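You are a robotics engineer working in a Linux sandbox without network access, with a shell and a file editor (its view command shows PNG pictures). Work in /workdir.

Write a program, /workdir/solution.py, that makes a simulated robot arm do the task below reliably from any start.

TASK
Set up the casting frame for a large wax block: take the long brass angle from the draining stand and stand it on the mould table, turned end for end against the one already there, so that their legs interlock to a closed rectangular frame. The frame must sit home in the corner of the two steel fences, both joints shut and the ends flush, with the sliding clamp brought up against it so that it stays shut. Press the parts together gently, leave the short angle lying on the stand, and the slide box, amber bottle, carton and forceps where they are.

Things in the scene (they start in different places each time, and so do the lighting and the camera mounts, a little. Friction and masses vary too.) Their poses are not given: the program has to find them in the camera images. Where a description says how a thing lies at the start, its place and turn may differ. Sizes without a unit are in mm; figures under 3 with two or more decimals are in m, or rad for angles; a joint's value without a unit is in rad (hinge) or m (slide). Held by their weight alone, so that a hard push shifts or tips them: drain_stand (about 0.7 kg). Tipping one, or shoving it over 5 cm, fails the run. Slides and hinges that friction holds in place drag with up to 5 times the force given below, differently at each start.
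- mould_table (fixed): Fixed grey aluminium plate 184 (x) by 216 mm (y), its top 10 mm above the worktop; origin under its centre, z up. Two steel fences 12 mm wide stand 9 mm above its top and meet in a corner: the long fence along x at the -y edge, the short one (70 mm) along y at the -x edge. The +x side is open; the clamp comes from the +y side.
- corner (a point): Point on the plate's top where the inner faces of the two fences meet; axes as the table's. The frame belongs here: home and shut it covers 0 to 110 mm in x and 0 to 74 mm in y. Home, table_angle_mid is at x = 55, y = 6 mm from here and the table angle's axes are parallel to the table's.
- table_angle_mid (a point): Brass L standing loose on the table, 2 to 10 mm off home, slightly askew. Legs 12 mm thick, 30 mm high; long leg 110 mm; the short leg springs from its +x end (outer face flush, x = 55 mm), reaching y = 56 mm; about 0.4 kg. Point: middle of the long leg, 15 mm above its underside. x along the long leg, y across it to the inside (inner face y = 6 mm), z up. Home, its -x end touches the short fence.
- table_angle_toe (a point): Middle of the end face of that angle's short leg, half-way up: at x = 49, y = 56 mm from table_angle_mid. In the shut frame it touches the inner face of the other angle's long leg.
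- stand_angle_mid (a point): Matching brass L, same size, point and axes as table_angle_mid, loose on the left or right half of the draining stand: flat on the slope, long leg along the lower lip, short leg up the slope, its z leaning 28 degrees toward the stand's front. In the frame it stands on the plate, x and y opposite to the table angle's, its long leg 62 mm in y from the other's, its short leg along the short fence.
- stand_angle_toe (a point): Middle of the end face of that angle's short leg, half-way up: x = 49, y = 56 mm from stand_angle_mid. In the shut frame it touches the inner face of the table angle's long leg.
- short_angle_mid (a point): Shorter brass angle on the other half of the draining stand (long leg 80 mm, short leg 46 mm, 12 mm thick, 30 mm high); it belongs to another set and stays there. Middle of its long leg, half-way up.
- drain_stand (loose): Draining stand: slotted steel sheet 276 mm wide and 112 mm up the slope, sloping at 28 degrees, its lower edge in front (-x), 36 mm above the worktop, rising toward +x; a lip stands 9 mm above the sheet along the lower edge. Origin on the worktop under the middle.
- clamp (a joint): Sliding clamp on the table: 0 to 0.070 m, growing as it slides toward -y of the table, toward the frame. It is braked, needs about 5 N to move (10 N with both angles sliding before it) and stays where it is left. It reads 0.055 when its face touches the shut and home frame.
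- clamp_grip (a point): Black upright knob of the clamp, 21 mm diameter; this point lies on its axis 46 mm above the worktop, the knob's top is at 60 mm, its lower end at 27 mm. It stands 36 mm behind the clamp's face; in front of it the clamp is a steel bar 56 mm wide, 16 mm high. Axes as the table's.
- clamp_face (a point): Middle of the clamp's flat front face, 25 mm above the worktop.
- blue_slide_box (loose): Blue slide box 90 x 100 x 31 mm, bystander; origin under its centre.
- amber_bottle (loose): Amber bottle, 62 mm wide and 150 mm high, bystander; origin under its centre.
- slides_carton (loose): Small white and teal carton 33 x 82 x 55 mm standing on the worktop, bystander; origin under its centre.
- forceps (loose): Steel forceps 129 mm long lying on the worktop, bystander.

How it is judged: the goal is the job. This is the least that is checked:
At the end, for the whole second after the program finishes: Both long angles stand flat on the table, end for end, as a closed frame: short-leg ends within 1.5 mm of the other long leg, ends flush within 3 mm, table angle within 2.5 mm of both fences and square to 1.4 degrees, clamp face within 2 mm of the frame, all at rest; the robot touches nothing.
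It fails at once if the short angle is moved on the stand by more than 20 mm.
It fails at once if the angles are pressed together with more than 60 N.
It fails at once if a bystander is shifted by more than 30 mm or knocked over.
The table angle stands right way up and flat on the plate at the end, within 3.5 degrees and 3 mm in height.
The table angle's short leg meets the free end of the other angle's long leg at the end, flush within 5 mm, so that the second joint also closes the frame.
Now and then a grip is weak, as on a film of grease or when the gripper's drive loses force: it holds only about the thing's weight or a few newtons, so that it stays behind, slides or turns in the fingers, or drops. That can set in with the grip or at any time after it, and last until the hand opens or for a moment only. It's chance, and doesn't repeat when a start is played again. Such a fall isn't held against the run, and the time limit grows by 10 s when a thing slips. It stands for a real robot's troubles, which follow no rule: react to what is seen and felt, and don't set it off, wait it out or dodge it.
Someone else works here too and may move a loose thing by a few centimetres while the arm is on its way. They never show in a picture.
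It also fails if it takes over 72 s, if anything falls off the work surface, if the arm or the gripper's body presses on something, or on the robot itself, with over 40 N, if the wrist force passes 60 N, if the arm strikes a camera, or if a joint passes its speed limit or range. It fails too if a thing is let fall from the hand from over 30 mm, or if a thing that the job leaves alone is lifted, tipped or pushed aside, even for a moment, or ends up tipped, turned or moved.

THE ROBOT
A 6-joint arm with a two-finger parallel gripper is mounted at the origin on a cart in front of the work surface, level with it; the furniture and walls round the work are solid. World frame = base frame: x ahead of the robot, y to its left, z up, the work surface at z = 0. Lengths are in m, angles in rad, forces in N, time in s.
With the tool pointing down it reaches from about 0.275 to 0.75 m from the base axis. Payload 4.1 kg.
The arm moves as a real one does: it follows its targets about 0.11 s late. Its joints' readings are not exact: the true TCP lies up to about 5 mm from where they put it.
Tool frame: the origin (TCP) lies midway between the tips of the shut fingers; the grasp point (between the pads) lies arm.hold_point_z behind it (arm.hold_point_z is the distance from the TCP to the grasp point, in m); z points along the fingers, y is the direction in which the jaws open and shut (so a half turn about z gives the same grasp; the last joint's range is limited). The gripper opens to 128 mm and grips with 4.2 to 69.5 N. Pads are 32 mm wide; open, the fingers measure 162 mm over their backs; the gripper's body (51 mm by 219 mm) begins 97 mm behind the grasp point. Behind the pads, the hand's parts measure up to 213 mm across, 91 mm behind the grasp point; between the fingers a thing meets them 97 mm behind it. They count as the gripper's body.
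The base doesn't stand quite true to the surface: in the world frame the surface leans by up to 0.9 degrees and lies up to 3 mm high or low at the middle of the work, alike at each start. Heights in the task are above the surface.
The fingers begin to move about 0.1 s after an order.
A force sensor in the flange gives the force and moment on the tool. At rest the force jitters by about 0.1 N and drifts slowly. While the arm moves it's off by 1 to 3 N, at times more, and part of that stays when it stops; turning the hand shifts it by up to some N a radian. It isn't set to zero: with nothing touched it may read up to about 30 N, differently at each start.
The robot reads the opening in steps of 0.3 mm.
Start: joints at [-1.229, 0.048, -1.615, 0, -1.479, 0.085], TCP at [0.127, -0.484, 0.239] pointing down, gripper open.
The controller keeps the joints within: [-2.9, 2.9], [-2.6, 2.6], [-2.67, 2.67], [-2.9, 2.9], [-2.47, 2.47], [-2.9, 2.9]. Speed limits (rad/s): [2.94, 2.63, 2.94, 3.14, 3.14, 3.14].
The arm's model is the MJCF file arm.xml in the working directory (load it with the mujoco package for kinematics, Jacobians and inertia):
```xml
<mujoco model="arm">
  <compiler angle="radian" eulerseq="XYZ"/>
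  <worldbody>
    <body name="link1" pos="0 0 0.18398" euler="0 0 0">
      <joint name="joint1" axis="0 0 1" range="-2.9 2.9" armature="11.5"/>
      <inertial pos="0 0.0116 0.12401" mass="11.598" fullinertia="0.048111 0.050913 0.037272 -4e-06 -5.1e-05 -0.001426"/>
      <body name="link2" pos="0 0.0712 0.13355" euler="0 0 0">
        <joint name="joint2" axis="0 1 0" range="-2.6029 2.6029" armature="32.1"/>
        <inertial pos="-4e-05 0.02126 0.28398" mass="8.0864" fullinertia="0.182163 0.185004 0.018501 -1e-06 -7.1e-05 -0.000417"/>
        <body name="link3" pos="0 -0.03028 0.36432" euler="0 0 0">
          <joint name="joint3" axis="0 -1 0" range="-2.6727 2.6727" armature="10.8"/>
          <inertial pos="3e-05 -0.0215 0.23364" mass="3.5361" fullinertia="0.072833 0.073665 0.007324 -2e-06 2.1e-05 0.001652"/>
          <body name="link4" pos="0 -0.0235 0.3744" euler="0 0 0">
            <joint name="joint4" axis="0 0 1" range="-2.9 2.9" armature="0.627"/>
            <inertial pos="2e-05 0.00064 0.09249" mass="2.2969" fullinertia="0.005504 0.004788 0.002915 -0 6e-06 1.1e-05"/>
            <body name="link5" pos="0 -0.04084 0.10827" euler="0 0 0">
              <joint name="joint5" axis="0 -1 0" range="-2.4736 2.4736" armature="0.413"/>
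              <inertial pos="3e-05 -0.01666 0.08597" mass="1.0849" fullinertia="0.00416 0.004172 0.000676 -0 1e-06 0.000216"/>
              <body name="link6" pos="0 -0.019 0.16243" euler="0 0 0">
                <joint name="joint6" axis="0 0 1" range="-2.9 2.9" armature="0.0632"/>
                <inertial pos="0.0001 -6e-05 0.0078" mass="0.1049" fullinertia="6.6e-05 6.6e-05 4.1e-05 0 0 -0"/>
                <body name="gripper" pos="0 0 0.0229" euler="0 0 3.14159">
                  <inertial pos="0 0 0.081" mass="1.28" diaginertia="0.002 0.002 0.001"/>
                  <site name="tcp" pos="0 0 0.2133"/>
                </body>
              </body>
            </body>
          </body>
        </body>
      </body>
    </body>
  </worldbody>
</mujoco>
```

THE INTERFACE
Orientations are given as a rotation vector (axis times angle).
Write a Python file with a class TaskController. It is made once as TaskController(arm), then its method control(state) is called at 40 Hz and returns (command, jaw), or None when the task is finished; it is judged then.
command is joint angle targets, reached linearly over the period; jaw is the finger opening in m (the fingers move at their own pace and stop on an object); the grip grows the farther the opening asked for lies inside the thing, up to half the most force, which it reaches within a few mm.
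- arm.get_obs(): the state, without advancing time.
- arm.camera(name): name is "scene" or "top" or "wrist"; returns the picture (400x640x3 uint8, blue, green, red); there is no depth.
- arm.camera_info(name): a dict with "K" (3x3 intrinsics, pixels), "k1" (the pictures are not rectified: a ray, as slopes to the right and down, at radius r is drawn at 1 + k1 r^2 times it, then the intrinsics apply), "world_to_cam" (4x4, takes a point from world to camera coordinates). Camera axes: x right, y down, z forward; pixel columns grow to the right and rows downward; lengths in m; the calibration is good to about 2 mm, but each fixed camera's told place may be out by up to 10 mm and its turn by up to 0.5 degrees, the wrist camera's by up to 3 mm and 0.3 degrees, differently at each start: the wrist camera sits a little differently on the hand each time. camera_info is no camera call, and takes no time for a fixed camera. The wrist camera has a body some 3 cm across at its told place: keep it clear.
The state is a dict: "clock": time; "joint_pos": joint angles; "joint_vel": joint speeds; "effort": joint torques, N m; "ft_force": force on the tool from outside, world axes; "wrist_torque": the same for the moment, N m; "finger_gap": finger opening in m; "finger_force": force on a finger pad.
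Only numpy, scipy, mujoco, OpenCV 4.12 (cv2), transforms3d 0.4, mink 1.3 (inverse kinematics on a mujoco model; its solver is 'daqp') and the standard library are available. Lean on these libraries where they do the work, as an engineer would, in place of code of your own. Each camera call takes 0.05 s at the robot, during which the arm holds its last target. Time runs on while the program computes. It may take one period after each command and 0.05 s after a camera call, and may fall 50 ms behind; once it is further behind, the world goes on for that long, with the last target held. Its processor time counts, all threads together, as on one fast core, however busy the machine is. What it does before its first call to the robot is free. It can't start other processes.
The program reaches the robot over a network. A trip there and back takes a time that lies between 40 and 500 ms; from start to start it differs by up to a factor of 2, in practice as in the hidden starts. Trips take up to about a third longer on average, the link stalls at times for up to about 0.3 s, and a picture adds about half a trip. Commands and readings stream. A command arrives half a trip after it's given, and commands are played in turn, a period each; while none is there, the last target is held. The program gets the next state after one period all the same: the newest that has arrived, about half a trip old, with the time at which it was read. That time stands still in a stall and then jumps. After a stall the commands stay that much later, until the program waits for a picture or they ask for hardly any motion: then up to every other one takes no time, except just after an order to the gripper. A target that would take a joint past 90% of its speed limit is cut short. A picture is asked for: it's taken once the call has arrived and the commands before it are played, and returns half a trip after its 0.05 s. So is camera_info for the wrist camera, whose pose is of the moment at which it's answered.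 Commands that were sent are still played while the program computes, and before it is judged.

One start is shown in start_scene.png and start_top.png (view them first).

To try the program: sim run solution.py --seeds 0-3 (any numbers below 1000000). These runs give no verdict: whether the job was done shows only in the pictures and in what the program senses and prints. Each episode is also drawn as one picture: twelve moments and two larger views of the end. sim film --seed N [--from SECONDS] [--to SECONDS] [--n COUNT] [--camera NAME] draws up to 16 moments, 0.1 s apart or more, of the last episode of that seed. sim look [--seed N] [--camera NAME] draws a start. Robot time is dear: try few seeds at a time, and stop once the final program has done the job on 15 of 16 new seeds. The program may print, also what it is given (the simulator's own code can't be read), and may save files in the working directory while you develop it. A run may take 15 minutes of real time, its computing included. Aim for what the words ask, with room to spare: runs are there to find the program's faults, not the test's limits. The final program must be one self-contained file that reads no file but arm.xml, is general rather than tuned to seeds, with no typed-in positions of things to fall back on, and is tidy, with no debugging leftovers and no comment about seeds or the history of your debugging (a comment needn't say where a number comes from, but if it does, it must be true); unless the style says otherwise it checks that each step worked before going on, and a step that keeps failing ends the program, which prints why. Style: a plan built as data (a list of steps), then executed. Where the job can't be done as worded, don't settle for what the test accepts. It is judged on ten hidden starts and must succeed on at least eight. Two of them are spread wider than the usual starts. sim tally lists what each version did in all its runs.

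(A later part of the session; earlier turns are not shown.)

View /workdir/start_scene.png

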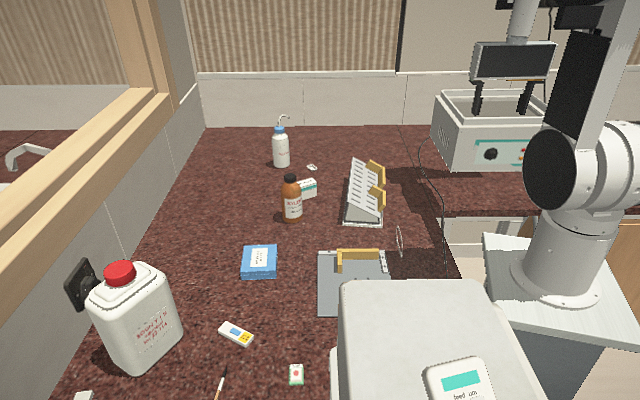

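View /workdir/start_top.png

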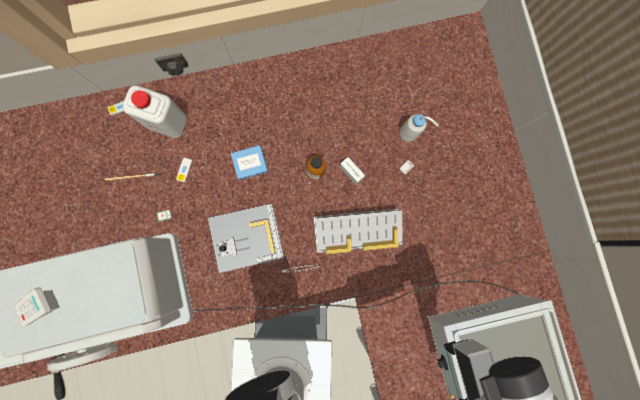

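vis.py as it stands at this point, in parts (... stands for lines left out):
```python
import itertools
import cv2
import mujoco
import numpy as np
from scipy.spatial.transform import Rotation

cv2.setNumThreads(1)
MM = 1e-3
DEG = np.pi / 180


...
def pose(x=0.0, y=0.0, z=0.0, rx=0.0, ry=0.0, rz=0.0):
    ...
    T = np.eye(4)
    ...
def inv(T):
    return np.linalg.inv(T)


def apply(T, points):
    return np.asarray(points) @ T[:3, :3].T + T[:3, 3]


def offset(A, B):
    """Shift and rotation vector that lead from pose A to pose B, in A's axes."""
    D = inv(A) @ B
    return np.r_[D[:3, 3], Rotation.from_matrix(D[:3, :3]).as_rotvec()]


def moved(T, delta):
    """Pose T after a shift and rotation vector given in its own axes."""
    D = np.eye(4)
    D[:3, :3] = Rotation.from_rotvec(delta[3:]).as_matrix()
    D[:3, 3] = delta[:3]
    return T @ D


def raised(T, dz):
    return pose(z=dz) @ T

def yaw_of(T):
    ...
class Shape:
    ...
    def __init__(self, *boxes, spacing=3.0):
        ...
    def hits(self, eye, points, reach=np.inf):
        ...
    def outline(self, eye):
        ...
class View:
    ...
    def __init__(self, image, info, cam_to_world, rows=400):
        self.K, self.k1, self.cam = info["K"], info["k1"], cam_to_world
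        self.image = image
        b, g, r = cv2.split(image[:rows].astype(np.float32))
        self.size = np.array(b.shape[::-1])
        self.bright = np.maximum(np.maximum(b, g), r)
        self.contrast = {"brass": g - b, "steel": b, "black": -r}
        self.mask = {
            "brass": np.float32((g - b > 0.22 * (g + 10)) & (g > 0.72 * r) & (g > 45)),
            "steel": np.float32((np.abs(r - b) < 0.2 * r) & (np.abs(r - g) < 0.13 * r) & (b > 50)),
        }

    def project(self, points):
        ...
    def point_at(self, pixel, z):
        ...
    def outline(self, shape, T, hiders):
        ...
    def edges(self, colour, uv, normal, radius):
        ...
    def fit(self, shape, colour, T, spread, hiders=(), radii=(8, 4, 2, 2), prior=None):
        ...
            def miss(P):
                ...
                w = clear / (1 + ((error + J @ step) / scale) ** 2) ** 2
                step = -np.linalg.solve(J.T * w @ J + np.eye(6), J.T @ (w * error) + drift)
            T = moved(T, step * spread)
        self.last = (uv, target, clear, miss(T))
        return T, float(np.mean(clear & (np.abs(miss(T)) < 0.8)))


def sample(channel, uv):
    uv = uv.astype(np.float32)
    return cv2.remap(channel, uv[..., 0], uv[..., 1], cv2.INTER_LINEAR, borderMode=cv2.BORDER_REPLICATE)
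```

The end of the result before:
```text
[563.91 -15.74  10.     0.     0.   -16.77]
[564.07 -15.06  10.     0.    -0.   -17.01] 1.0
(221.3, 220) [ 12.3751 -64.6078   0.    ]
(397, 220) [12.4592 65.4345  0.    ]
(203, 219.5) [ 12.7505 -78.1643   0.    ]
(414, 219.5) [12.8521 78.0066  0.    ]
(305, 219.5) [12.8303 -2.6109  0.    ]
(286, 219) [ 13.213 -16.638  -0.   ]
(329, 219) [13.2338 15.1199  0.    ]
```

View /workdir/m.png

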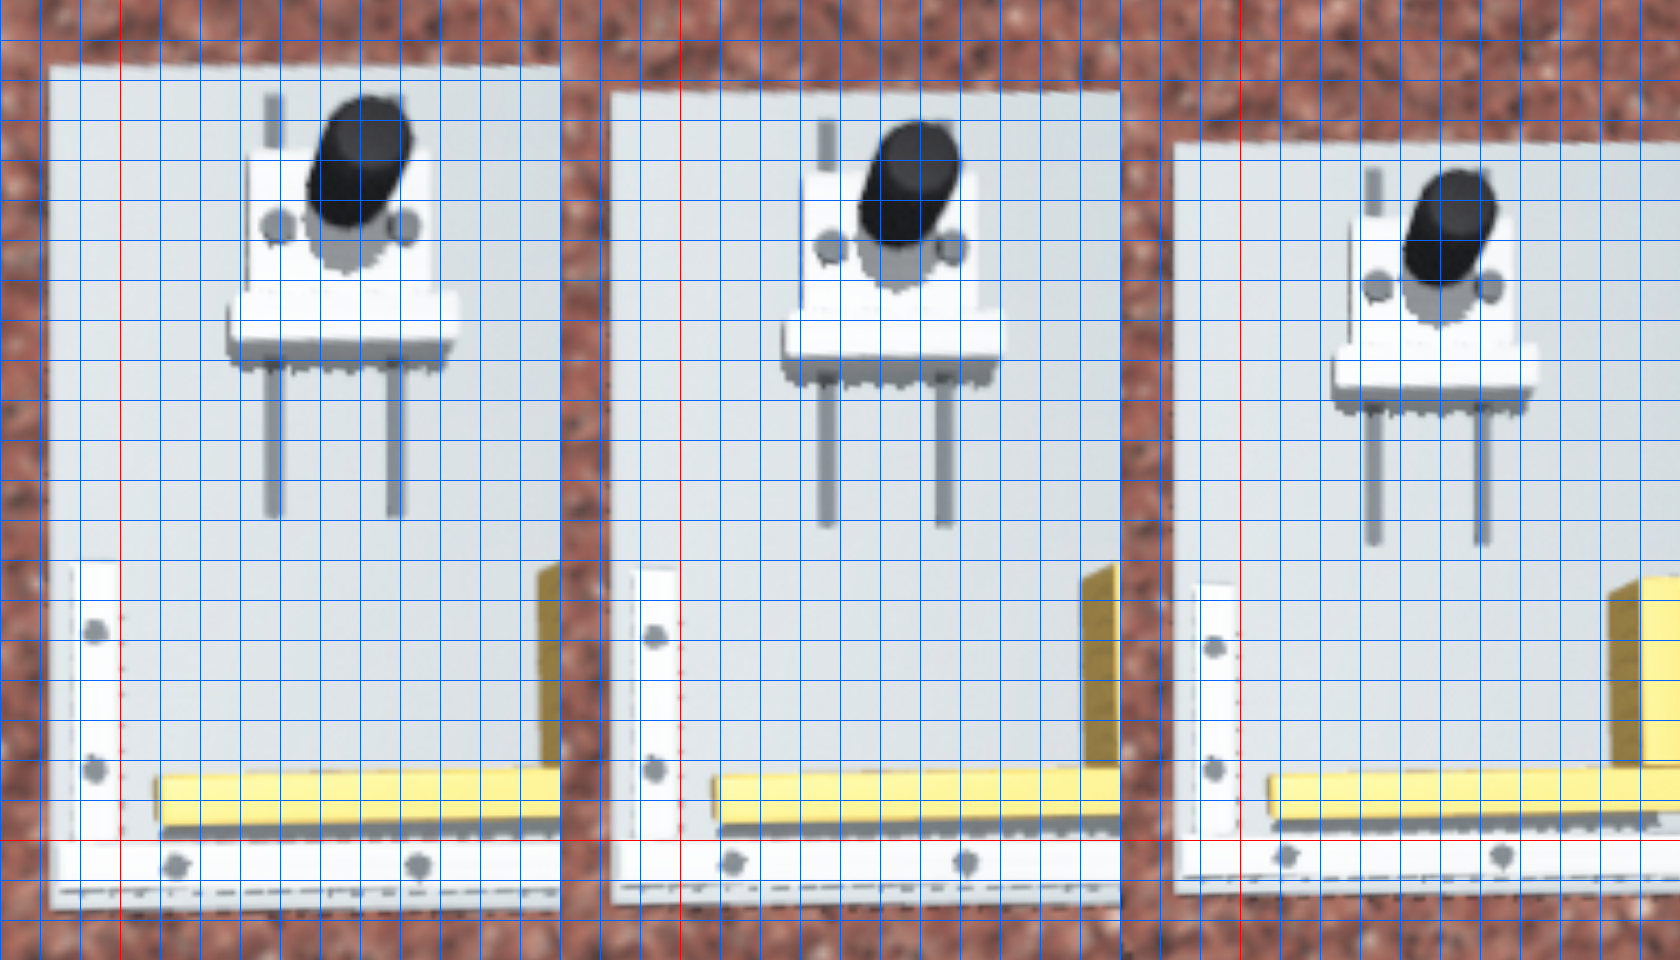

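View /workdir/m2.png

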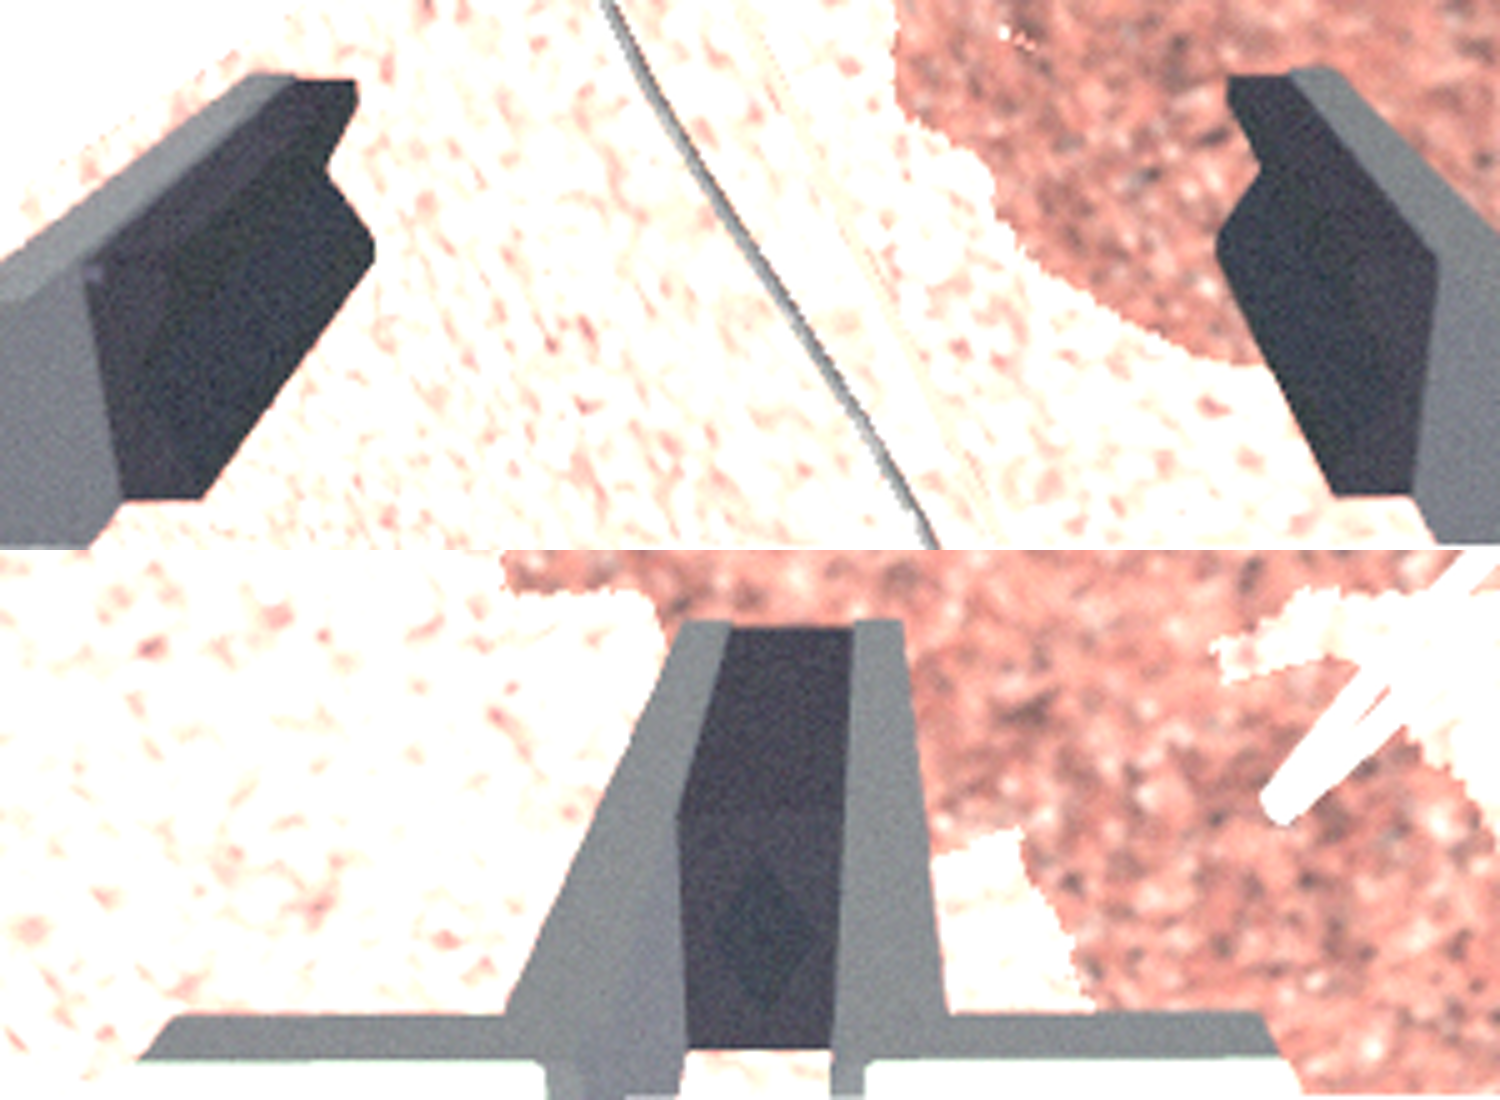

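```bash
cd /workdir; python - <<'E'
s=open('vis.py').read()
s=s.replace('''

def sample(channel, uv):''','''
    def draw(self, shape, T, origin, size):
        """Silhouette of shape in the window of the picture that has this origin and size."""
        canvas = np.zeros(size[::-1], np.uint8)
        for corners in self.project(apply(T, shape.corners)) - origin:
            cv2.fillConvexPoly(canvas, cv2.convexHull(np.int32(corners * 16)), 1, shift=4)
        return canvas

    def search(self, parts, guesses, reach, allowed=None):
        """Slide each guessed pose up to reach pixels; returns (score, pose) pairs, best first.

        parts: (shape, colour, weight) that make up the thing.
        """
        found = []
        for T in guesses:
            uv = np.vstack([self.project(apply(T, shape.corners)).reshape(-1, 2) for shape, _, _ in parts])
            middle = apply(T, parts[0][0].corners.mean((0, 1)))
            rim = int(np.clip(12 * MM * self.K[0, 0] / np.linalg.norm(middle - self.cam[:3, 3]), 3, 12))
            origin = np.int32(uv.min(0)) - rim - 1
            size = np.int32(uv.max(0)) + rim + 2 - origin
            if size.max() > self.size.max():
                continue
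            score = 0
            for shape, colour, weight in parts:
                inside = self.draw(shape, T, origin, size)
                ring = cv2.dilate(inside, np.ones((2 * rim + 1,) * 2, np.uint8)) - inside
                kernel = np.float32(inside / inside.sum() - ring / ring.sum())
                area = window(self.mask[colour], origin - reach, size + 2 * reach)
                score = score + weight * cv2.matchTemplate(area, kernel, cv2.TM_CCORR)
            _, best, _, at = cv2.minMaxLoc(score)
            shift = self.point_at(self.project(middle) + at - reach, middle[2]) - middle
            found.append((best, pose(*shift) @ T))
        return sorted(found, key=lambda item: -item[0])


def window(channel, origin, size):
    """Part of a channel, with zeros where it lies outside."""
    return cv2.warpAffine(channel, np.float32([[1, 0, -origin[0]], [0, 1, -origin[1]]]),
                          (int(size[0]), int(size[1])), flags=cv2.INTER_NEAREST)


def sample(channel, uv):''')
s+='''

ANGLE = Shape((-55, 55, -6, 6, -15, 15), (43, 55, 6, 56, -15, 15))
SHORT = Shape((-40, 40, -6, 6, -15, 15), (28, 40, 6, 46, -15, 15))
PLATE = Shape((-18, 166, -18, 198, -10, 0), spacing=5)
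FENCES = Shape((-14, 162, -12, 0, 0, 9), (-12, 0, 0, 70, 0, 9))
NEAR_HOME = Shape((4, 116, 4, 18, 0, 30), (102, 116, 18, 68, 0, 30))
SHEET = Shape((-138, 138, 0, 112, -2, 0), spacing=5)
LIP = Shape((-138, 138, -3, 0, -2, 9))
ALONG_LIP = Shape((-125, 125, 0, 12, 0, 30))
SLOPE = 28 * DEG
'''
open('vis.py','w').write(s)
E
cat > t3.py <<'E'
exec(open('t1.py').read().split('PLATE=')[0])
import time
info=r[0]['info']
out=[]
for s in range(46):
    t0=time.process_time()
    v=View(cv2.imread(f'looks/top_{s}.png'),info,inv(info['world_to_cam']))
    turns=np.arange(-180,180,10)*DEG
    f=v.search([(PLATE,'steel',1),(NEAR_HOME,'brass',.5)],[pose(.55,0,.01,rz=a)@pose(-.074,-.09) for a in turns],130)
    T,q=v.fit(PLATE,'steel',f[0][1],np.r_[.01,.01,1e-4,1e-4,1e-4,.1],radii=(5,3,2,2))
    g=v.search([(SHEET,'steel',1),(ALONG_LIP,'brass',.5)],[pose(.55,0,.036,rz=a)@pose(0,-.05,rx=SLOPE) for a in turns],130)
    h=v.search([(ANGLE,'brass',1)],[g[0][1]@pose(x,.006,.015,rz=a*DEG) for x in (-.069,.069) for a in (-5,0,5)],9)
    B,qb=v.fit(ANGLE,'brass',h[0][1],np.r_[.01,.01,1e-4,1e-4,1e-4,.1],radii=(3,2,2))
    oth=max(a for a,P in h if np.linalg.norm(P[:3,3]-B[:3,3])>.06)
    print(s,'%.2f'%(time.process_time()-t0),'%.2f %.2f'%(f[0][0],q),show(T)[[0,1,5]],'%.2f'%g[0][0],show(g[0][1])[[0,1,5]],'%.2f/%.2f %.2f'%(h[0][0],oth,qb),show(inv(g[0][1])@B)[[0,1,5]])
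    out.append(draw(v,[(PLATE,T),(SHEET,g[0][1]),(ANGLE,B)],2)[240:580,360:920])
cv2.imwrite('m.png',np.vstack([np.hstack(out[i:i+4]) for i in range(16,32,4)]))
E
python t3.py
```

View /workdir/m.png

```text
0 0.28 1.15 1.00 [566.52 -13.66 -17.03] 0.90 [ 568.97 -250.3  -100.  ] 0.80/0.58 0.77 [67.39 -1.72 -4.12]
1 0.27 1.16 1.00 [609.4  161.45  16.79] 1.01 [ 516.46 -184.6  -120.  ] 0.86/0.63 1.00 [-62.22   2.19   2.37]
2 0.29 1.16 0.76 [503.05  41.93 -12.34] 0.88 [ 505.39 -264.29 -130.  ] 0.82/0.57 0.76 [75.03  5.45  6.41]
3 0.29 1.15 0.98 [489.97  13.69   3.46] 1.00 [ 561.92 -292.1  -120.  ] 0.81/0.57 0.83 [-70.46   5.91  -2.26]
4 0.27 1.13 1.00 [455.65  76.28 -12.79] 0.88 [ 467.75 -188.73 -110.  ] 0.80/0.58 0.88 [74.82  7.29  5.81]
5 0.27 1.18 0.76 [443.63 107.33  -6.78] 1.05 [ 459.09 -174.57 -100.  ] 0.76/0.57 0.74 [66.16  4.61  3.04]
6 0.27 1.07 0.83 [530.82 -12.65  -5.66] 0.94 [ 512.82 -263.52 -110.  ] 0.77/0.54 0.78 [67.8   9.47  4.83]
7 0.27 1.21 0.87 [567.77  27.96  -8.72] 0.90 [ 487.04 -243.71 -110.  ] 0.84/0.60 0.88 [-68.24   5.68  -3.1 ]
8 0.28 1.19 0.99 [600.12  15.98  11.4 ] 0.93 [ 522.5  -241.08 -110.  ] 0.77/0.57 0.63 [70.08  7.46  4.41]
9 0.27 1.16 0.88 [593.28 -61.79   8.27] 1.04 [ 601.06 -231.15 -120.  ] 0.83/0.60 0.78 [69.35  4.21  0.47]
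10 0.26 1.23 0.76 [438.44  73.79 -10.29] 1.00 [ 587.98 -250.43 -120.  ] 0.78/0.56 0.74 [67.62  2.66 -0.73]
11 0.26 1.19 1.00 [493.04  83.01 -16.55] 1.02 [ 562.41 -198.31 -100.  ] 0.81/0.54 1.00 [-64.41   4.44   0.05]
12 0.28 1.13 0.77 [531.08 233.57 -12.6 ] 0.97 [ 578.69 -156.29 -100.  ] 0.76/0.56 0.75 [70.28  6.65  4.4 ]
13 0.26 1.13 0.99 [465.19  71.03  -7.09] 1.01 [ 595.14 -266.98 -100.  ] 0.80/0.58 0.82 [66.45  3.34  0.54]
14 0.26 1.13 1.00 [547.55 164.49  13.83] 0.93 [ 568.85 -118.44  -80.  ] 0.80/0.56 0.85 [57.03 -0.91 -2.55]
15 0.25 1.10 1.00 [503.24  61.66 -15.25] 0.86 [ 465.06 -228.95 -120.  ] 0.83/0.59 0.85 [63.34 -0.81 -4.66]
16 0.25 1.12 0.74 [519.32 111.1   -5.38] 0.93 [ 623.82 -152.3   -90.  ] 0.81/0.58 0.91 [-70.8   -1.02   5.61]
17 0.26 1.19 1.00 [588.06 -18.25  -3.15] 0.96 [ 525.78 -299.3  -110.  ] 0.89/0.63 0.87 [78.84  6.53  1.17]
18 0.27 1.11 0.51 [561.85 155.42 -14.02] 1.03 [ 529.94 -247.62  -80.  ] 0.77/0.56 0.73 [66.4   6.32  4.05]
19 0.26 1.08 0.71 [453.87 133.95 -14.44] 0.98 [ 461.33 -124.39 -110.  ] 0.81/0.56 0.86 [-72.28   7.45  -1.87]
20 0.29 1.23 1.00 [522.03  -7.16   1.91] 0.87 [ 436.34 -215.65 -120.  ] 0.78/0.60 0.80 [75.36  8.12  5.75]
21 0.32 1.10 0.76 [569.98 173.03 -15.85] 1.08 [ 500.04 -122.41  -90.  ] 0.76/0.59 0.80 [62.47  7.02  1.8 ]
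22 0.25 1.08 0.81 [473.59 -56.61   4.15] 1.06 [ 496.71 -276.11 -110.  ] 0.75/0.52 0.71 [-63.87   5.82   1.38]
23 0.27 1.10 0.93 [557.42 103.86 -15.47] 1.00 [ 525.71 -205.58 -110.  ] 0.80/0.58 0.85 [59.85  2.34 -3.79]
24 0.27 1.19 0.99 [593.12  23.85  -0.03] 0.89 [ 455.18 -279.6   -90.  ] 0.83/0.58 0.83 [69.45  4.09  3.4 ]
25 0.27 1.15 0.89 [487.68  42.09  -5.77] 0.91 [ 475.14 -235.88 -100.  ] 0.83/0.57 0.89 [-67.35   7.99  -4.67]
26 0.26 1.14 0.78 [437.33 125.1    7.44] 0.99 [ 448.55 -152.09  -70.  ] 0.76/0.56 0.82 [64.57  0.4  -1.94]
27 0.25 1.14 0.71 [462.14 165.55  -7.41] 0.93 [ 487.25 -286.64  -90.  ] 0.78/0.56 0.77 [58.74  0.38 -4.4 ]
28 0.27 1.08 1.00 [516.36 164.63 -14.83] 0.88 [ 458.62 -169.66  -60.  ] 0.79/0.60 0.88 [61.72 -2.32 -4.23]
29 0.26 1.23 0.78 [547.57  91.5   -8.2 ] 0.99 [ 542.9  -231.63  -80.  ] 0.79/0.56 0.88 [-66.11   0.64   5.44]
30 0.27 1.14 0.76 [582.72  40.41   2.12] 0.96 [ 536.47 -282.12 -100.  ] 0.77/0.56 0.77 [71.15  6.65  3.65]
31 0.28 1.22 0.92 [609.07 -46.05  -1.1 ] 1.00 [ 446.33 -229.01 -100.  ] 0.84/0.59 0.90 [-61.99   1.65   4.53]
32 0.26 1.08 0.99 [469.72  96.32  -6.04] 0.96 [ 499.94 -289.07 -110.  ] 0.77/0.55 0.86 [-59.86   2.08   4.49]
33 0.27 1.21 0.74 [558.04  92.11  -8.42] 0.93 [ 558.13 -157.4  -110.  ] 0.81/0.54 0.98 [-66.89   7.96  -4.97]
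34 0.32 1.16 1.00 [468.11  56.51   6.88] 0.89 [ 590.86 -277.94 -110.  ] 0.88/0.58 0.68 [65.02  0.29 -5.02]
35 0.31 1.06 1.00 [465.49   5.03  15.1 ] 1.00 [ 458.17 -211.1  -110.  ] 0.77/0.53 0.88 [-64.28   7.26  -0.06]
36 0.30 1.11 0.76 [532.15 168.87  -3.23] 0.95 [ 561.79 -170.34  -60.  ] 0.78/0.59 0.70 [68.54 -1.21 -5.68]
37 0.26 1.08 0.99 [445.14 -14.57   6.06] 1.06 [ 465.08 -254.66 -120.  ] 0.81/0.58 0.84 [-70.04   5.49   1.01]
38 0.28 1.06 0.97 [478.52 145.14   4.57] 0.87 [ 484.05 -299.46  -90.  ] 0.82/0.58 0.89 [-64.64   1.98   4.95]
39 0.27 1.11 1.00 [501.51 -22.21  -5.86] 1.00 [ 610.77 -262.92  -90.  ] 0.75/0.51 0.77 [-70.44   4.99  -0.69]
40 0.25 1.12 1.00 [566.05  61.01 -16.5 ] 1.04 [ 542.87 -165.7  -100.  ] 0.80/0.52 0.99 [-65.7    5.64   0.25]
41 0.26 1.21 0.99 [443.45   9.73  10.94] 0.99 [ 468.24 -200.07 -120.  ] 0.79/0.55 0.86 [-70.48   7.53  -0.92]
42 0.26 1.03 0.99 [516.05   5.64   5.16] 1.02 [ 461.53 -199.36  -90.  ] 0.80/0.53 1.00 [-64.58   2.33   4.1 ]
43 0.24 1.19 0.97 [527.44 117.71  12.82] 1.06 [ 445.39 -204.5  -110.  ] 0.82/0.58 0.78 [66.39  5.79  2.16]
44 0.25 1.14 0.72 [504.57  89.62  16.73] 0.99 [ 597.59 -204.16  -90.  ] 0.81/0.61 0.78 [-71.72   5.18  -2.91]
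45 0.28 1.23 0.94 [537.98   5.52  11.31] 0.95 [ 610.74 -230.36  -90.  ] 0.83/0.62 0.93 [-76.11   5.68  -3.27]
```

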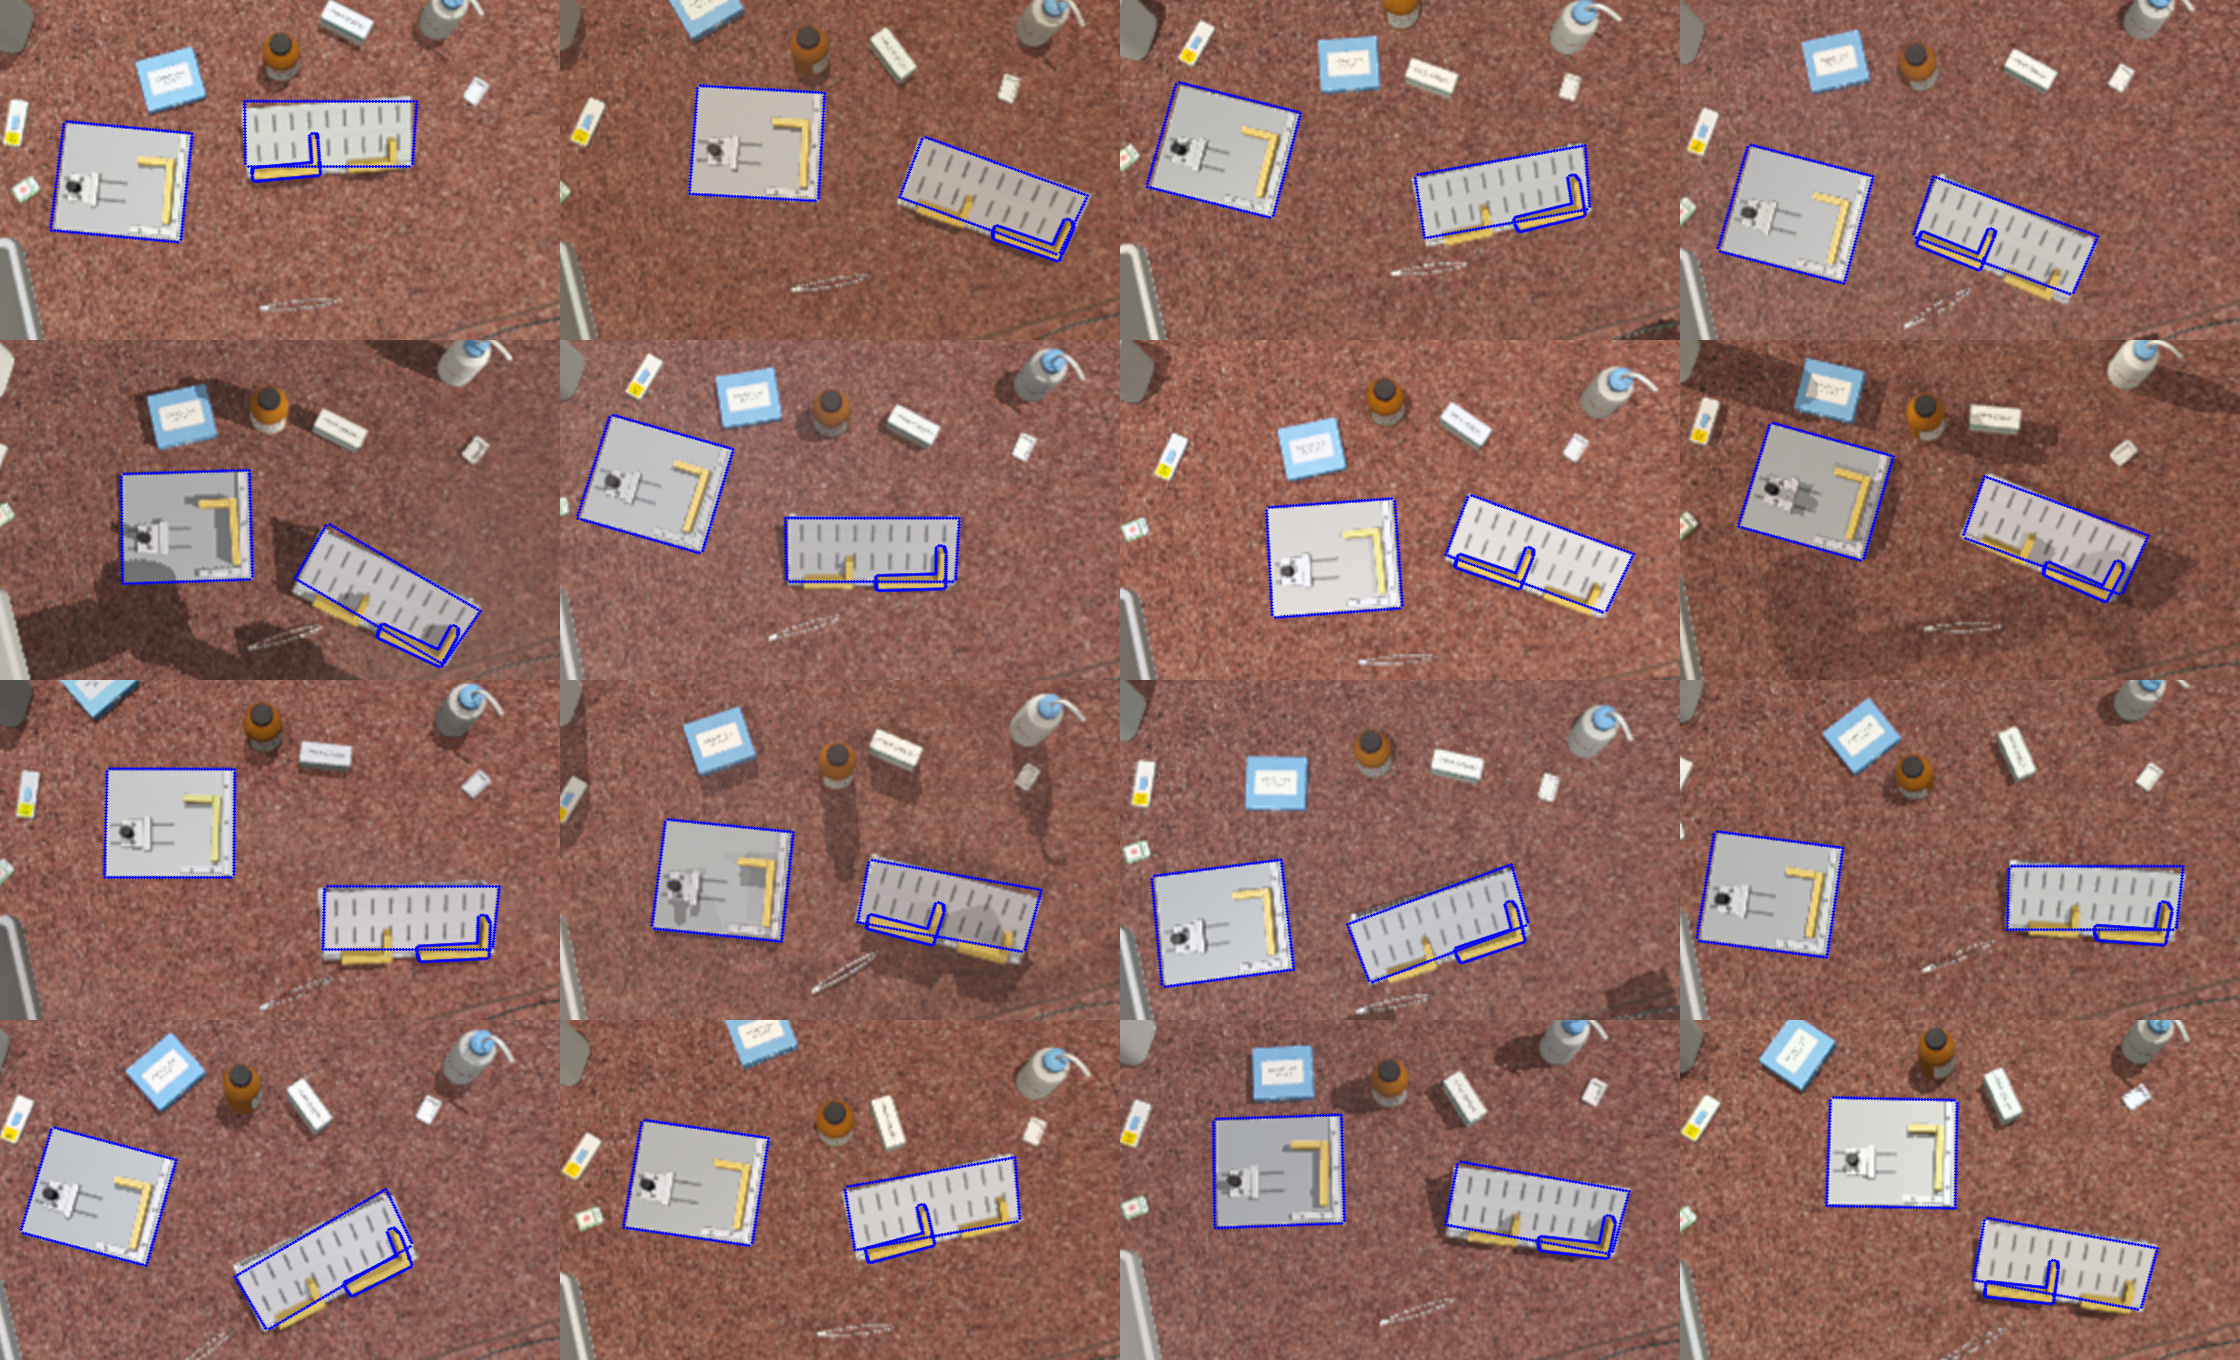

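```bash
cd /workdir; python -c "
import pickle,cv2,numpy as np
r=pickle.load(open('d/p1.pkl','rb'))
a=cv2.resize(r[0]['im'][200:400,0:320],None,fx=3,fy=3,interpolation=cv2.INTER_CUBIC)
b=cv2.resize(r[1]['im'][200:400,280:600],None,fx=3,fy=3,interpolation=cv2.INTER_CUBIC)
cv2.imwrite('m.png',np.hstack([a,b]))
"
```

View /workdir/m.png

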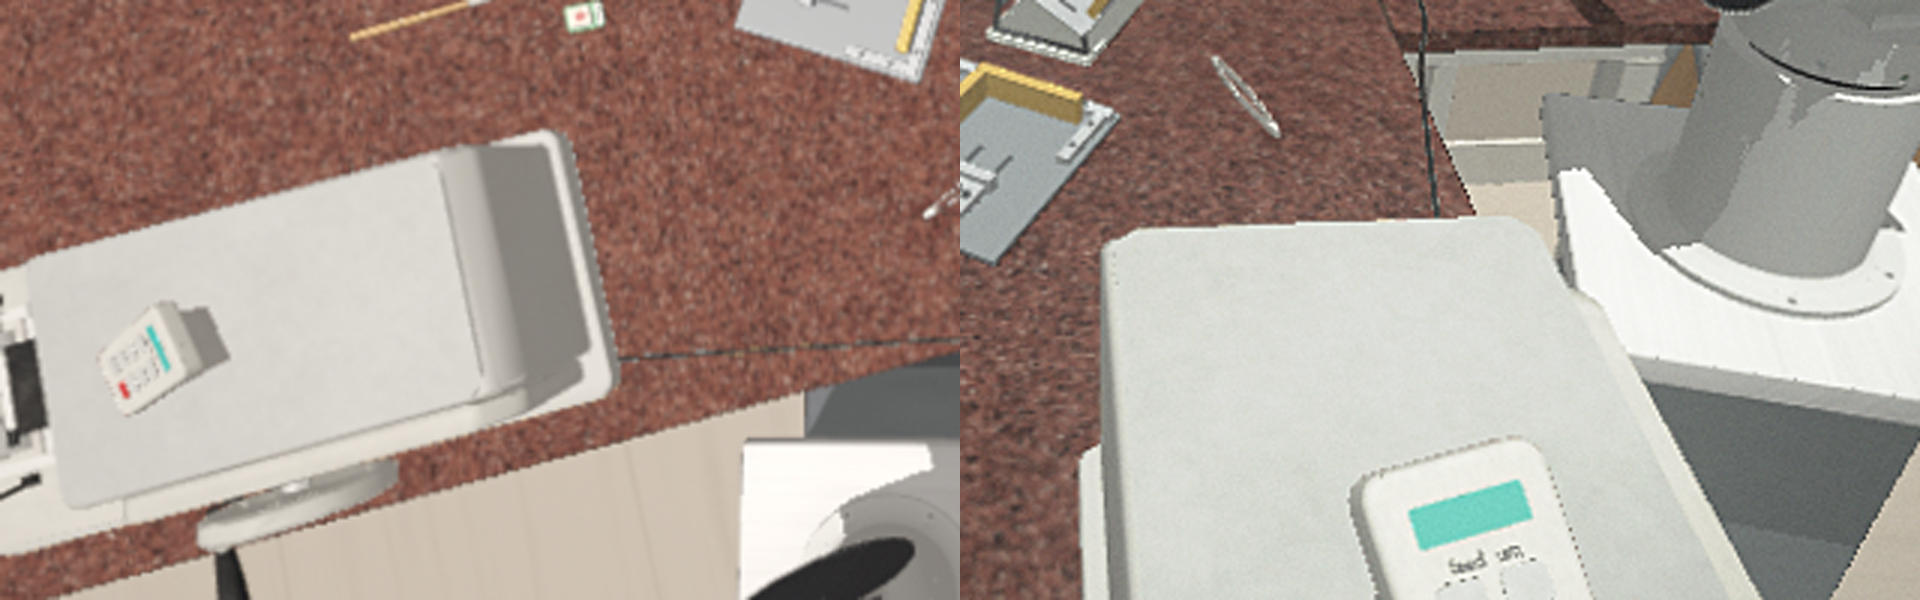

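```bash
cd /workdir; cat > t4.py <<'E'
exec(open('t1.py').read().split('PLATE=')[0])
for z in (.2,.25,.28,.3):
  print(z,V[0].point_at(np.array([450/3,200+155/3]),z),V[1].point_at(np.array([280+(1110-960)/3,200+245/3]),z))
print(V[0].point_at(np.array([560/3,200+130/3]),.03),V[0].point_at(np.array([618/3,200+385/3]),.03))
print('edge',V[0].point_at(np.array([810/3,200+392/3]),0),V[0].point_at(np.array([368,305.]),0),V[0].point_at(np.array([392,399.]),0))
print('bath',V[0].point_at(np.array([444,322.]),.16),V[0].point_at(np.array([537,297.]),.16))
print('wash',V[0].point_at(np.array([420,130.]),.03),'can',V[0].point_at(np.array([185,140.]),.03))
info=r[0]['info']
for s in range(46):
    v=View(cv2.imread(f'looks/top_{s}.png'),info,inv(info['world_to_cam']))
    turns=np.arange(-30,40,10)*DEG
    f=v.search([(PLATE,'steel',1),(NEAR_HOME,'brass',.5)],[pose(.55,0,.01,rz=a)@pose(-.074,-.09) for a in turns],130)
    T,q=v.fit(PLATE,'steel',f[0][1],np.r_[.01,.01,1e-4,1e-4,1e-4,.1],radii=(5,3,2,2))
    b,g,rr=cv2.split(v.image.astype(np.float32))
    m=np.uint8((b<.5*g)&(g<.72*rr)&(rr>50)); m[:60]=0; m[:,:200]=0;m[:,460:]=0
    n,l,st,c=cv2.connectedComponentsWithStats(m); k=1+np.argmax(st[1:,4])
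    p=v.point_at(c[k],.1)
    print(s,sorted(st[1:,4])[-2:],(p*1000).round(),(apply(inv(T),p)*1000).round()[:2], (apply(T,[.055,.16,0])*1000).round()[:2])
E
python t4.py
```

```text
0.2 [0.4657 0.4115 0.2   ] [0.4639 0.3332 0.2   ]
0.25 [0.4662 0.3916 0.25  ] [0.4538 0.3832 0.25  ]
0.28 [0.4664 0.3796 0.28  ] [0.4477 0.4132 0.28  ]
0.3 [0.4666 0.3717 0.3   ] [0.4436 0.4332 0.3   ]
[0.4909 0.3621 0.03  ] [0.2217 0.2903 0.03  ]
edge [0.2077 0.0899 0.    ] [ 0.2889 -0.2315  0.    ] [-0.0041 -0.3037  0.    ]
bath [ 0.2628 -0.4313  0.16  ] [ 0.3345 -0.7042  0.16  ]
wash [ 0.8727 -0.4119  0.03  ] can [0.8361 0.3802 0.03  ]
0 [np.int32(195)] [ 908. -117.  100.] [357.   1.] [666. 123.]
1 [np.int32(210)] [747.  -4. 100.] [  84. -198.] [616. 331.]
2 [np.int32(157)] [796. -30. 100.] [302.  -7.] [591. 186.]
3 [np.int32(153)] [759. -61. 100.] [264. -91.] [535. 177.]
4 [np.int32(172)] [727.  16. 100.] [278.   1.] [545. 220.]
5 [np.int32(182)] [745. -16. 100.] [314. -87.] [517. 260.]
6 [np.int32(5)] [  46. -476.  100.] [-437. -509.] [601. 141.]
7 [np.int32(6), np.int32(172)] [786. -47. 100.] [227. -41.] [646. 178.]
8 [np.int32(166)] [736. -58. 100.] [119. -99.] [622. 184.]
9 [np.int32(2), np.int32(174)] [ 896. -104.  100.] [293. -85.] [625. 104.]
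10 [np.int32(5), np.int32(117)] [784.  31. 100.] [348.  20.] [521. 221.]
11 [np.int32(176)] [774. -60. 100.] [310. -57.] [591. 221.]
12 [np.int32(4), np.int32(150)] [800. -53. 100.] [ 325. -221.] [620. 378.]
13 [np.int32(102)] [783.  -3. 100.] [324. -34.] [540. 223.]
14 [np.int32(185)] [856. -30. 100.] [ 253. -263.] [563. 333.]
15 [np.int32(1), np.int32(15)] [746. -40. 100.] [261. -34.] [598. 202.]
16 [np.int32(157)] [793. -72. 100.] [ 290. -157.] [589. 265.]
17 [np.int32(112)] [806. -24. 100.] [218.   6.] [652. 138.]
18 [np.int32(170)] [884. -71. 100.] [ 367. -142.] [654. 297.]
19 [np.int32(121)] [775.  -7. 100.] [346. -57.] [547. 275.]
20 [np.int32(155)] [771. -56. 100.] [247. -57.] [572. 155.]
21 [np.int32(1), np.int32(2)] [772. -74. 100.] [ 261. -183.] [667. 312.]
22 [np.int32(159)] [785. -48. 100.] [311. -13.] [517. 107.]
23 [np.int32(5), np.int32(179)] [758. -14. 100.] [225. -60.] [653. 243.]
24 [np.int32(1), np.int32(163)] [808. -44. 100.] [215. -67.] [648. 184.]
25 [np.int32(10), np.int32(20)] [763. -46. 100.] [283. -60.] [558. 196.]
26 [np.int32(122)] [764. -30. 100.] [ 304. -196.] [471. 291.]
27 [np.int32(6), np.int32(163)] [727.  -1. 100.] [ 284. -131.] [537. 317.]
28 [np.int32(219)] [765. -10. 100.] [ 285. -105.] [610. 305.]
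29 [np.int32(161)] [718. -64. 100.] [ 190. -130.] [625. 242.]
30 [np.int32(1), np.int32(99)] [782. -65. 100.] [ 196. -113.] [632. 202.]
31 [np.int32(4), np.int32(198)] [828. -31. 100.] [219.  19.] [667. 113.]
32 [np.int32(3), np.int32(156)] [727. -18. 100.] [268. -87.] [541. 250.]
33 [np.int32(174)] [753. -39. 100.] [ 212. -101.] [636. 242.]
34 [np.int32(3), np.int32(4)] [723. -31. 100.] [ 243. -118.] [504. 222.]
35 [np.int32(1), np.int32(34)] [752. -39. 100.] [ 265. -118.] [477. 174.]
36 [np.int32(117)] [815. -46. 100.] [ 294. -198.] [596. 326.]
37 [np.int32(166)] [746. -36. 100.] [297. -53.] [483. 150.]
38 [np.int32(88)] [760. -47. 100.] [ 266. -214.] [521. 309.]
39 [np.int32(161)] [793. -48. 100.] [293.   4.] [573. 131.]
40 [np.int32(43)] [792. -16. 100.] [239.  -9.] [664. 199.]
Traceback (most recent call last):
  File "/workdir/t4.py", line 16, in <module>
    n,l,st,c=cv2.connectedComponentsWithStats(m); k=1+np.argmax(st[1:,4])
                                                      ~~~~~~~~~^^^^^^^^^^
ValueError: attempt to get argmax of an empty sequence
```

```bash
cd /workdir; python - <<'E'
s=open('vis.py').read()
s=s.replace('''def offset(A, B):
    """Shift and rotation vector that lead from pose A to pose B, in A's axes."""
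    D = inv(A) @ B
    return np.r_[D[:3, 3], Rotation.from_matrix(D[:3, :3]).as_rotvec()]


def moved(T, delta):
    """Pose T after a shift and rotation vector given in its own axes."""
    D = np.eye(4)
    D[:3, :3] = Rotation.from_rotvec(delta[3:]).as_matrix()
    D[:3, 3] = delta[:3]
    return T @ D
''','''def offset(A, B):
    """Shift and rotation vector, in world axes, that lead from pose A to pose B."""
    return np.r_[B[:3, 3] - A[:3, 3], Rotation.from_matrix(B[:3, :3] @ A[:3, :3].T).as_rotvec()]


def moved(T, delta):
    """Pose T after a shift and a turn about its origin, both in world axes."""
    P = np.eye(4)
    P[:3, :3] = Rotation.from_rotvec(delta[3:]).as_matrix() @ T[:3, :3]
    P[:3, 3] = T[:3, 3] + delta[:3]
    return P
''')
s=s.replace("import itertools\nimport cv2\n","import itertools\nimport cv2\nimport mink\nfrom scipy.ndimage import convolve1d\n").replace('"black": -r','"black": g - 2 * r')
open('vis.py','w').write(s)
E
cat > rob.py <<'E'

PERIOD = 0.025
JOINT_SPEED = 1.7
JOINT_RANGE = np.array([2.9, 2.6, 2.67, 2.9, 2.47, 2.9]) - 0.03

class Robot:
    def __init__(self, arm):
        self.arm = arm
        self.config = mink.Configuration(mujoco.MjModel.from_xml_path("arm.xml"))
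        self.task = mink.FrameTask("tcp", "site", position_cost=1.0, orientation_cost=0.3)
        self.state = arm.get_obs()
        self.q = np.array(self.state["joint_pos"])
        self.jaw = 0.128
        self.lens = arm.camera_info("wrist")
        self.mount = inv(self.fk(self.q)) @ inv(self.lens["world_to_cam"])

    def fk(self, q):
        self.config.update(q)
        return self.config.get_transform_frame_to_world("tcp", "site").as_matrix()

    def ik(self, T, q):
        self.config.update(q)
        self.task.set_target(mink.SE3.from_matrix(T))
        for _ in range(40):
            step = mink.solve_ik(self.config, [self.task], 1.0, "daqp", damping=1e-6, limits=[])
            size = np.abs(step).max()
            self.config.integrate_inplace(step, min(1.0, 0.3 / (size + 1e-12)))
            if size < 2e-3:
                return self.config.q
        raise RuntimeError("ik")

    def move(self, *legs, blend=0.3):
        q, T, knots = self.q, self.fk(self.q), []
        times, joints, places = [0.0], [q], [T[:3, 3]]
        for goal, speed in legs:
            guess = q.copy()
            guess[0] = np.arctan2(goal[1, 3], goal[0, 3])
            guess[5] = (guess[0] - yaw_of(goal) + np.pi) % (2 * np.pi) - np.pi
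            q = self.ik(goal, guess)
            times.append(times[-1] + max(np.linalg.norm(goal[:3, 3] - places[-1]) / speed,
                                         np.abs(q - joints[-1]).max() / min(JOINT_SPEED, 8 * speed), 1e-3))
            joints.append(q)
            places.append(goal[:3, 3])
        width = int(blend / PERIOD) | 1
        t = np.arange(-(width // 2), times[-1] / PERIOD + width // 2 + 1) * PERIOD
        path = np.stack([np.interp(t, times, c) for c in np.hstack([joints, places]).T], 1)
        kernel = np.hanning(width + 2)[1:-1]
        for row in convolve1d(path, kernel / kernel.sum(), axis=0, mode="nearest"):
            T = self.fk(row[:6])
            T[:3, 3] = row[6:]
            self.q = self.ik(T, row[:6])
            yield

    def hold(self, seconds):
        for _ in range(round(seconds / PERIOD)):
            yield

    def look(self):
        yield from self.hold(0.3)
        image = self.arm.camera("wrist")
        self.state = self.arm.get_obs()
        return View(image, self.lens, self.fk(self.state["joint_pos"]) @ self.mount, rows=292)
E
cat > probe2.py <<'E'
import pickle,time
exec(open('/workdir/vis.py').read()); exec(open('/workdir/rob.py').read())
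np.set_printoptions(precision=2,suppress=True,linewidth=150)
def show(T): return np.r_[T[:3,3]*1000,Rotation.from_matrix(T[:3,:3]).as_euler('xyz',degrees=True)].round(2)
DOWN=pose(rx=np.pi)
def sp(xy,z,tilt,turn): return np.r_[xy*MM,xy*MM,z*MM,tilt*DEG,tilt*DEG,turn*DEG]
class TaskController:
    def __init__(s,arm):
        s.arm=arm; s.r=Robot(arm); s.g=s.run(); s.rec=[]; s.log=[]; s.tag=''
    def look(s,tag):
        v=yield from s.r.look(); s.rec.append(dict(tag=tag,im=v.image,info=s.r.lens,cam=v.cam,mount=s.r.mount,st=s.r.state,qc=s.r.q)); return v
    def creep(s,d,dist,speed,lim):
        r=s.r; yield from r.hold(.5); f0=r.state['ft_force'].copy(); T=r.fk(r.q)
        for k in range(int(dist/speed/PERIOD)):
            r.q=r.ik(pose(*(d*speed*PERIOD*(k+1)))@T,r.q); yield
            if -(r.state['ft_force']-f0)@d>lim: break
        yield from r.hold(.8)
    def run(s):
        r=s.r; info=s.arm.camera_info('top'); v=View(s.arm.camera('top'),info,inv(info['world_to_cam']))
        turns=np.arange(-180,180,10)*DEG
        f=v.search([(PLATE,'steel',1),(NEAR_HOME,'brass',.5)],[pose(.55,0,.01,rz=a)@pose(-.074,-.09) for a in turns],130)
        T,q=v.fit(PLATE,'steel',f[0][1],sp(10,.1,.01,6),radii=(5,3,2,2))
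        g=v.search([(SHEET,'steel',1),(ALONG_LIP,'brass',.5)],[pose(.55,0,.036,rz=a)@pose(0,-.05,rx=SLOPE) for a in turns],130)
        h=v.search([(ANGLE,'brass',1)],[g[0][1]@pose(x,.006,.015,rz=a*DEG) for x in (-.069,.069) for a in (-5,0,5)],9)
        B,qb=v.fit(ANGLE,'brass',h[0][1],sp(10,.1,.01,6),radii=(3,2,2))
        VP=T@pose(.015,.07,.11)@DOWN
        yield from r.move((raised(r.fk(r.q),.03),.2),(raised(VP,.12),.6),(VP,.3),blend=.5)
        v=yield from s.look('table')
        T=v.search([(PLATE,'steel',1)],[T],25)[0][1]
        T,q=v.fit(PLATE,'steel',T,sp(10,5,1,3),[(FENCES,T)]); print('table',show(T),q)
        A=v.search([(ANGLE,'brass',1)],[T@pose(.06,.011,.015,rz=a*DEG) for a in (-3,0,3)],15)[0][1]
        A,q=v.fit(ANGLE,'brass',A,sp(10,.1,.01,3),[(FENCES,T)]); print('A',show(inv(T)@A),q)
        G=A@pose(-.025,0,-.001)@DOWN; r.jaw=.036; s.T=T
        yield from r.move((raised(G,.035),.25))
        v=yield from s.look('overA')
        T2,q=v.fit(PLATE,'steel',T,sp(10,5,1,3),[(FENCES,T)]); print('table',show(T2),q)
        yield from r.move((G,.08)); yield from r.hold(.2)
        for j in (.0125,.012,.0115,.011,.010,.008,.0113):
            r.jaw=j; s.tag='jaw%.1f'%(j*1e3); yield from r.hold(.45)
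        v=yield from s.look('gripA')
        A2,q=v.fit(ANGLE,'brass',A,sp(10,3,.5,3),[(FENCES,T)]); print('A in hand',show(inv(r.fk(r.state['joint_pos']))@A2),q)
        s.tag='mv'
        yield from r.move((T@pose(.057,.008,.015)@inv(A2)@r.fk(r.q),.03))
        s.tag='x'; yield from s.creep(-T[:3,0],.005,.004,12)
        s.tag='y'; yield from s.creep(-T[:3,1],.005,.003,10)
        s.tag='open'; r.jaw=.036; yield from r.hold(.4)
        yield from r.move((raised(r.fk(r.q),.03),.15),(VP,.3)); r.jaw=.128;  yield from r.hold(.4)
        v=yield from s.look('table2')
        T,q=v.fit(PLATE,'steel',T,sp(10,5,1,3),[(FENCES,T)]); print('table',show(T),q)
        A,q=v.fit(ANGLE,'brass',T@pose(.055,.006,.015),sp(10,.1,.01,3),[(FENCES,T)]); print('A',show(inv(T)@A),q)
        G=B@pose(.015,0,0,rz=np.pi)@DOWN; r.jaw=.04
        for d in (.09,.04):
            P=G@pose(z=-d)
            yield from r.move(*([(raised(r.fk(r.q),.06),.3),(raised(P,.06),.5)] if d>.05 else []),(P,.3),blend=.5)
            v=yield from s.look('stand')
            B=v.search([(ANGLE,'brass',1)],[moved(B,np.r_[0,0,0,0,0,a*DEG]) for a in (-4,0,4)],40)[0][1]
            B,q=v.fit(ANGLE,'brass',B,sp(10,4,1,3),[(LIP,B@pose(0,-.006,-.015))]); print('B',show(B),q)
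            G=B@pose(.015,0,0,rz=np.pi)@DOWN
        pickle.dump((s.rec,s.log,s.T,B),open('/workdir/d/p2_%d.pkl'%round(r.lens['K'][0,0]*100),'wb'))
    def control(s,st):
        s.r.state=st
        try: next(s.g)
        except StopIteration: return None
        s.log.append((s.tag,st,s.r.q.copy(),s.r.jaw))
        return s.r.q,s.r.jaw
E
sim run probe2.py --seeds 1; ls d
```

```text
seed 1: ran (21.51 s, 0.26 s of it while the program computed)
  peaks (forces smoothed over 0.04 s; joint_speed as a share of its limit): {'wrist_N': 16.1, 'joint_speed': 0.56}
  printed:
    table [578.97 133.39   9.16  -0.32   0.29  14.94] 1.0
    A [60.28  9.31 14.99  0.    0.   -0.43] 0.875968992248062
    table [579.16 134.04   9.17  -0.23   0.39  14.91] 0.8478260869565217
    A in hand [  25.1    -3.27    1.22 -179.92   -0.32   -0.02] 0.7878787878787878
    table [579.4  133.99   9.89  -0.35   0.27  14.97] 1.0
    A [55.35  5.87 15.   -0.   -0.    0.22] 0.9621212121212122
    B [ 509.22 -157.01   49.84   28.04   -0.03 -119.14] 0.792
    B [ 508.45 -155.29   50.04   27.41   -0.19 -119.31] 0.7933884297520661
seed 1 drawn, picture: /workdir/pics/film_3_1.png
1 run
p1.pkl
p1_0.png
p1_1.png
p1_2.png
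p1_3.png
p1_4.png
p1_5.png
p1_6.png
p1_7.png
p2_27818.pkl
```

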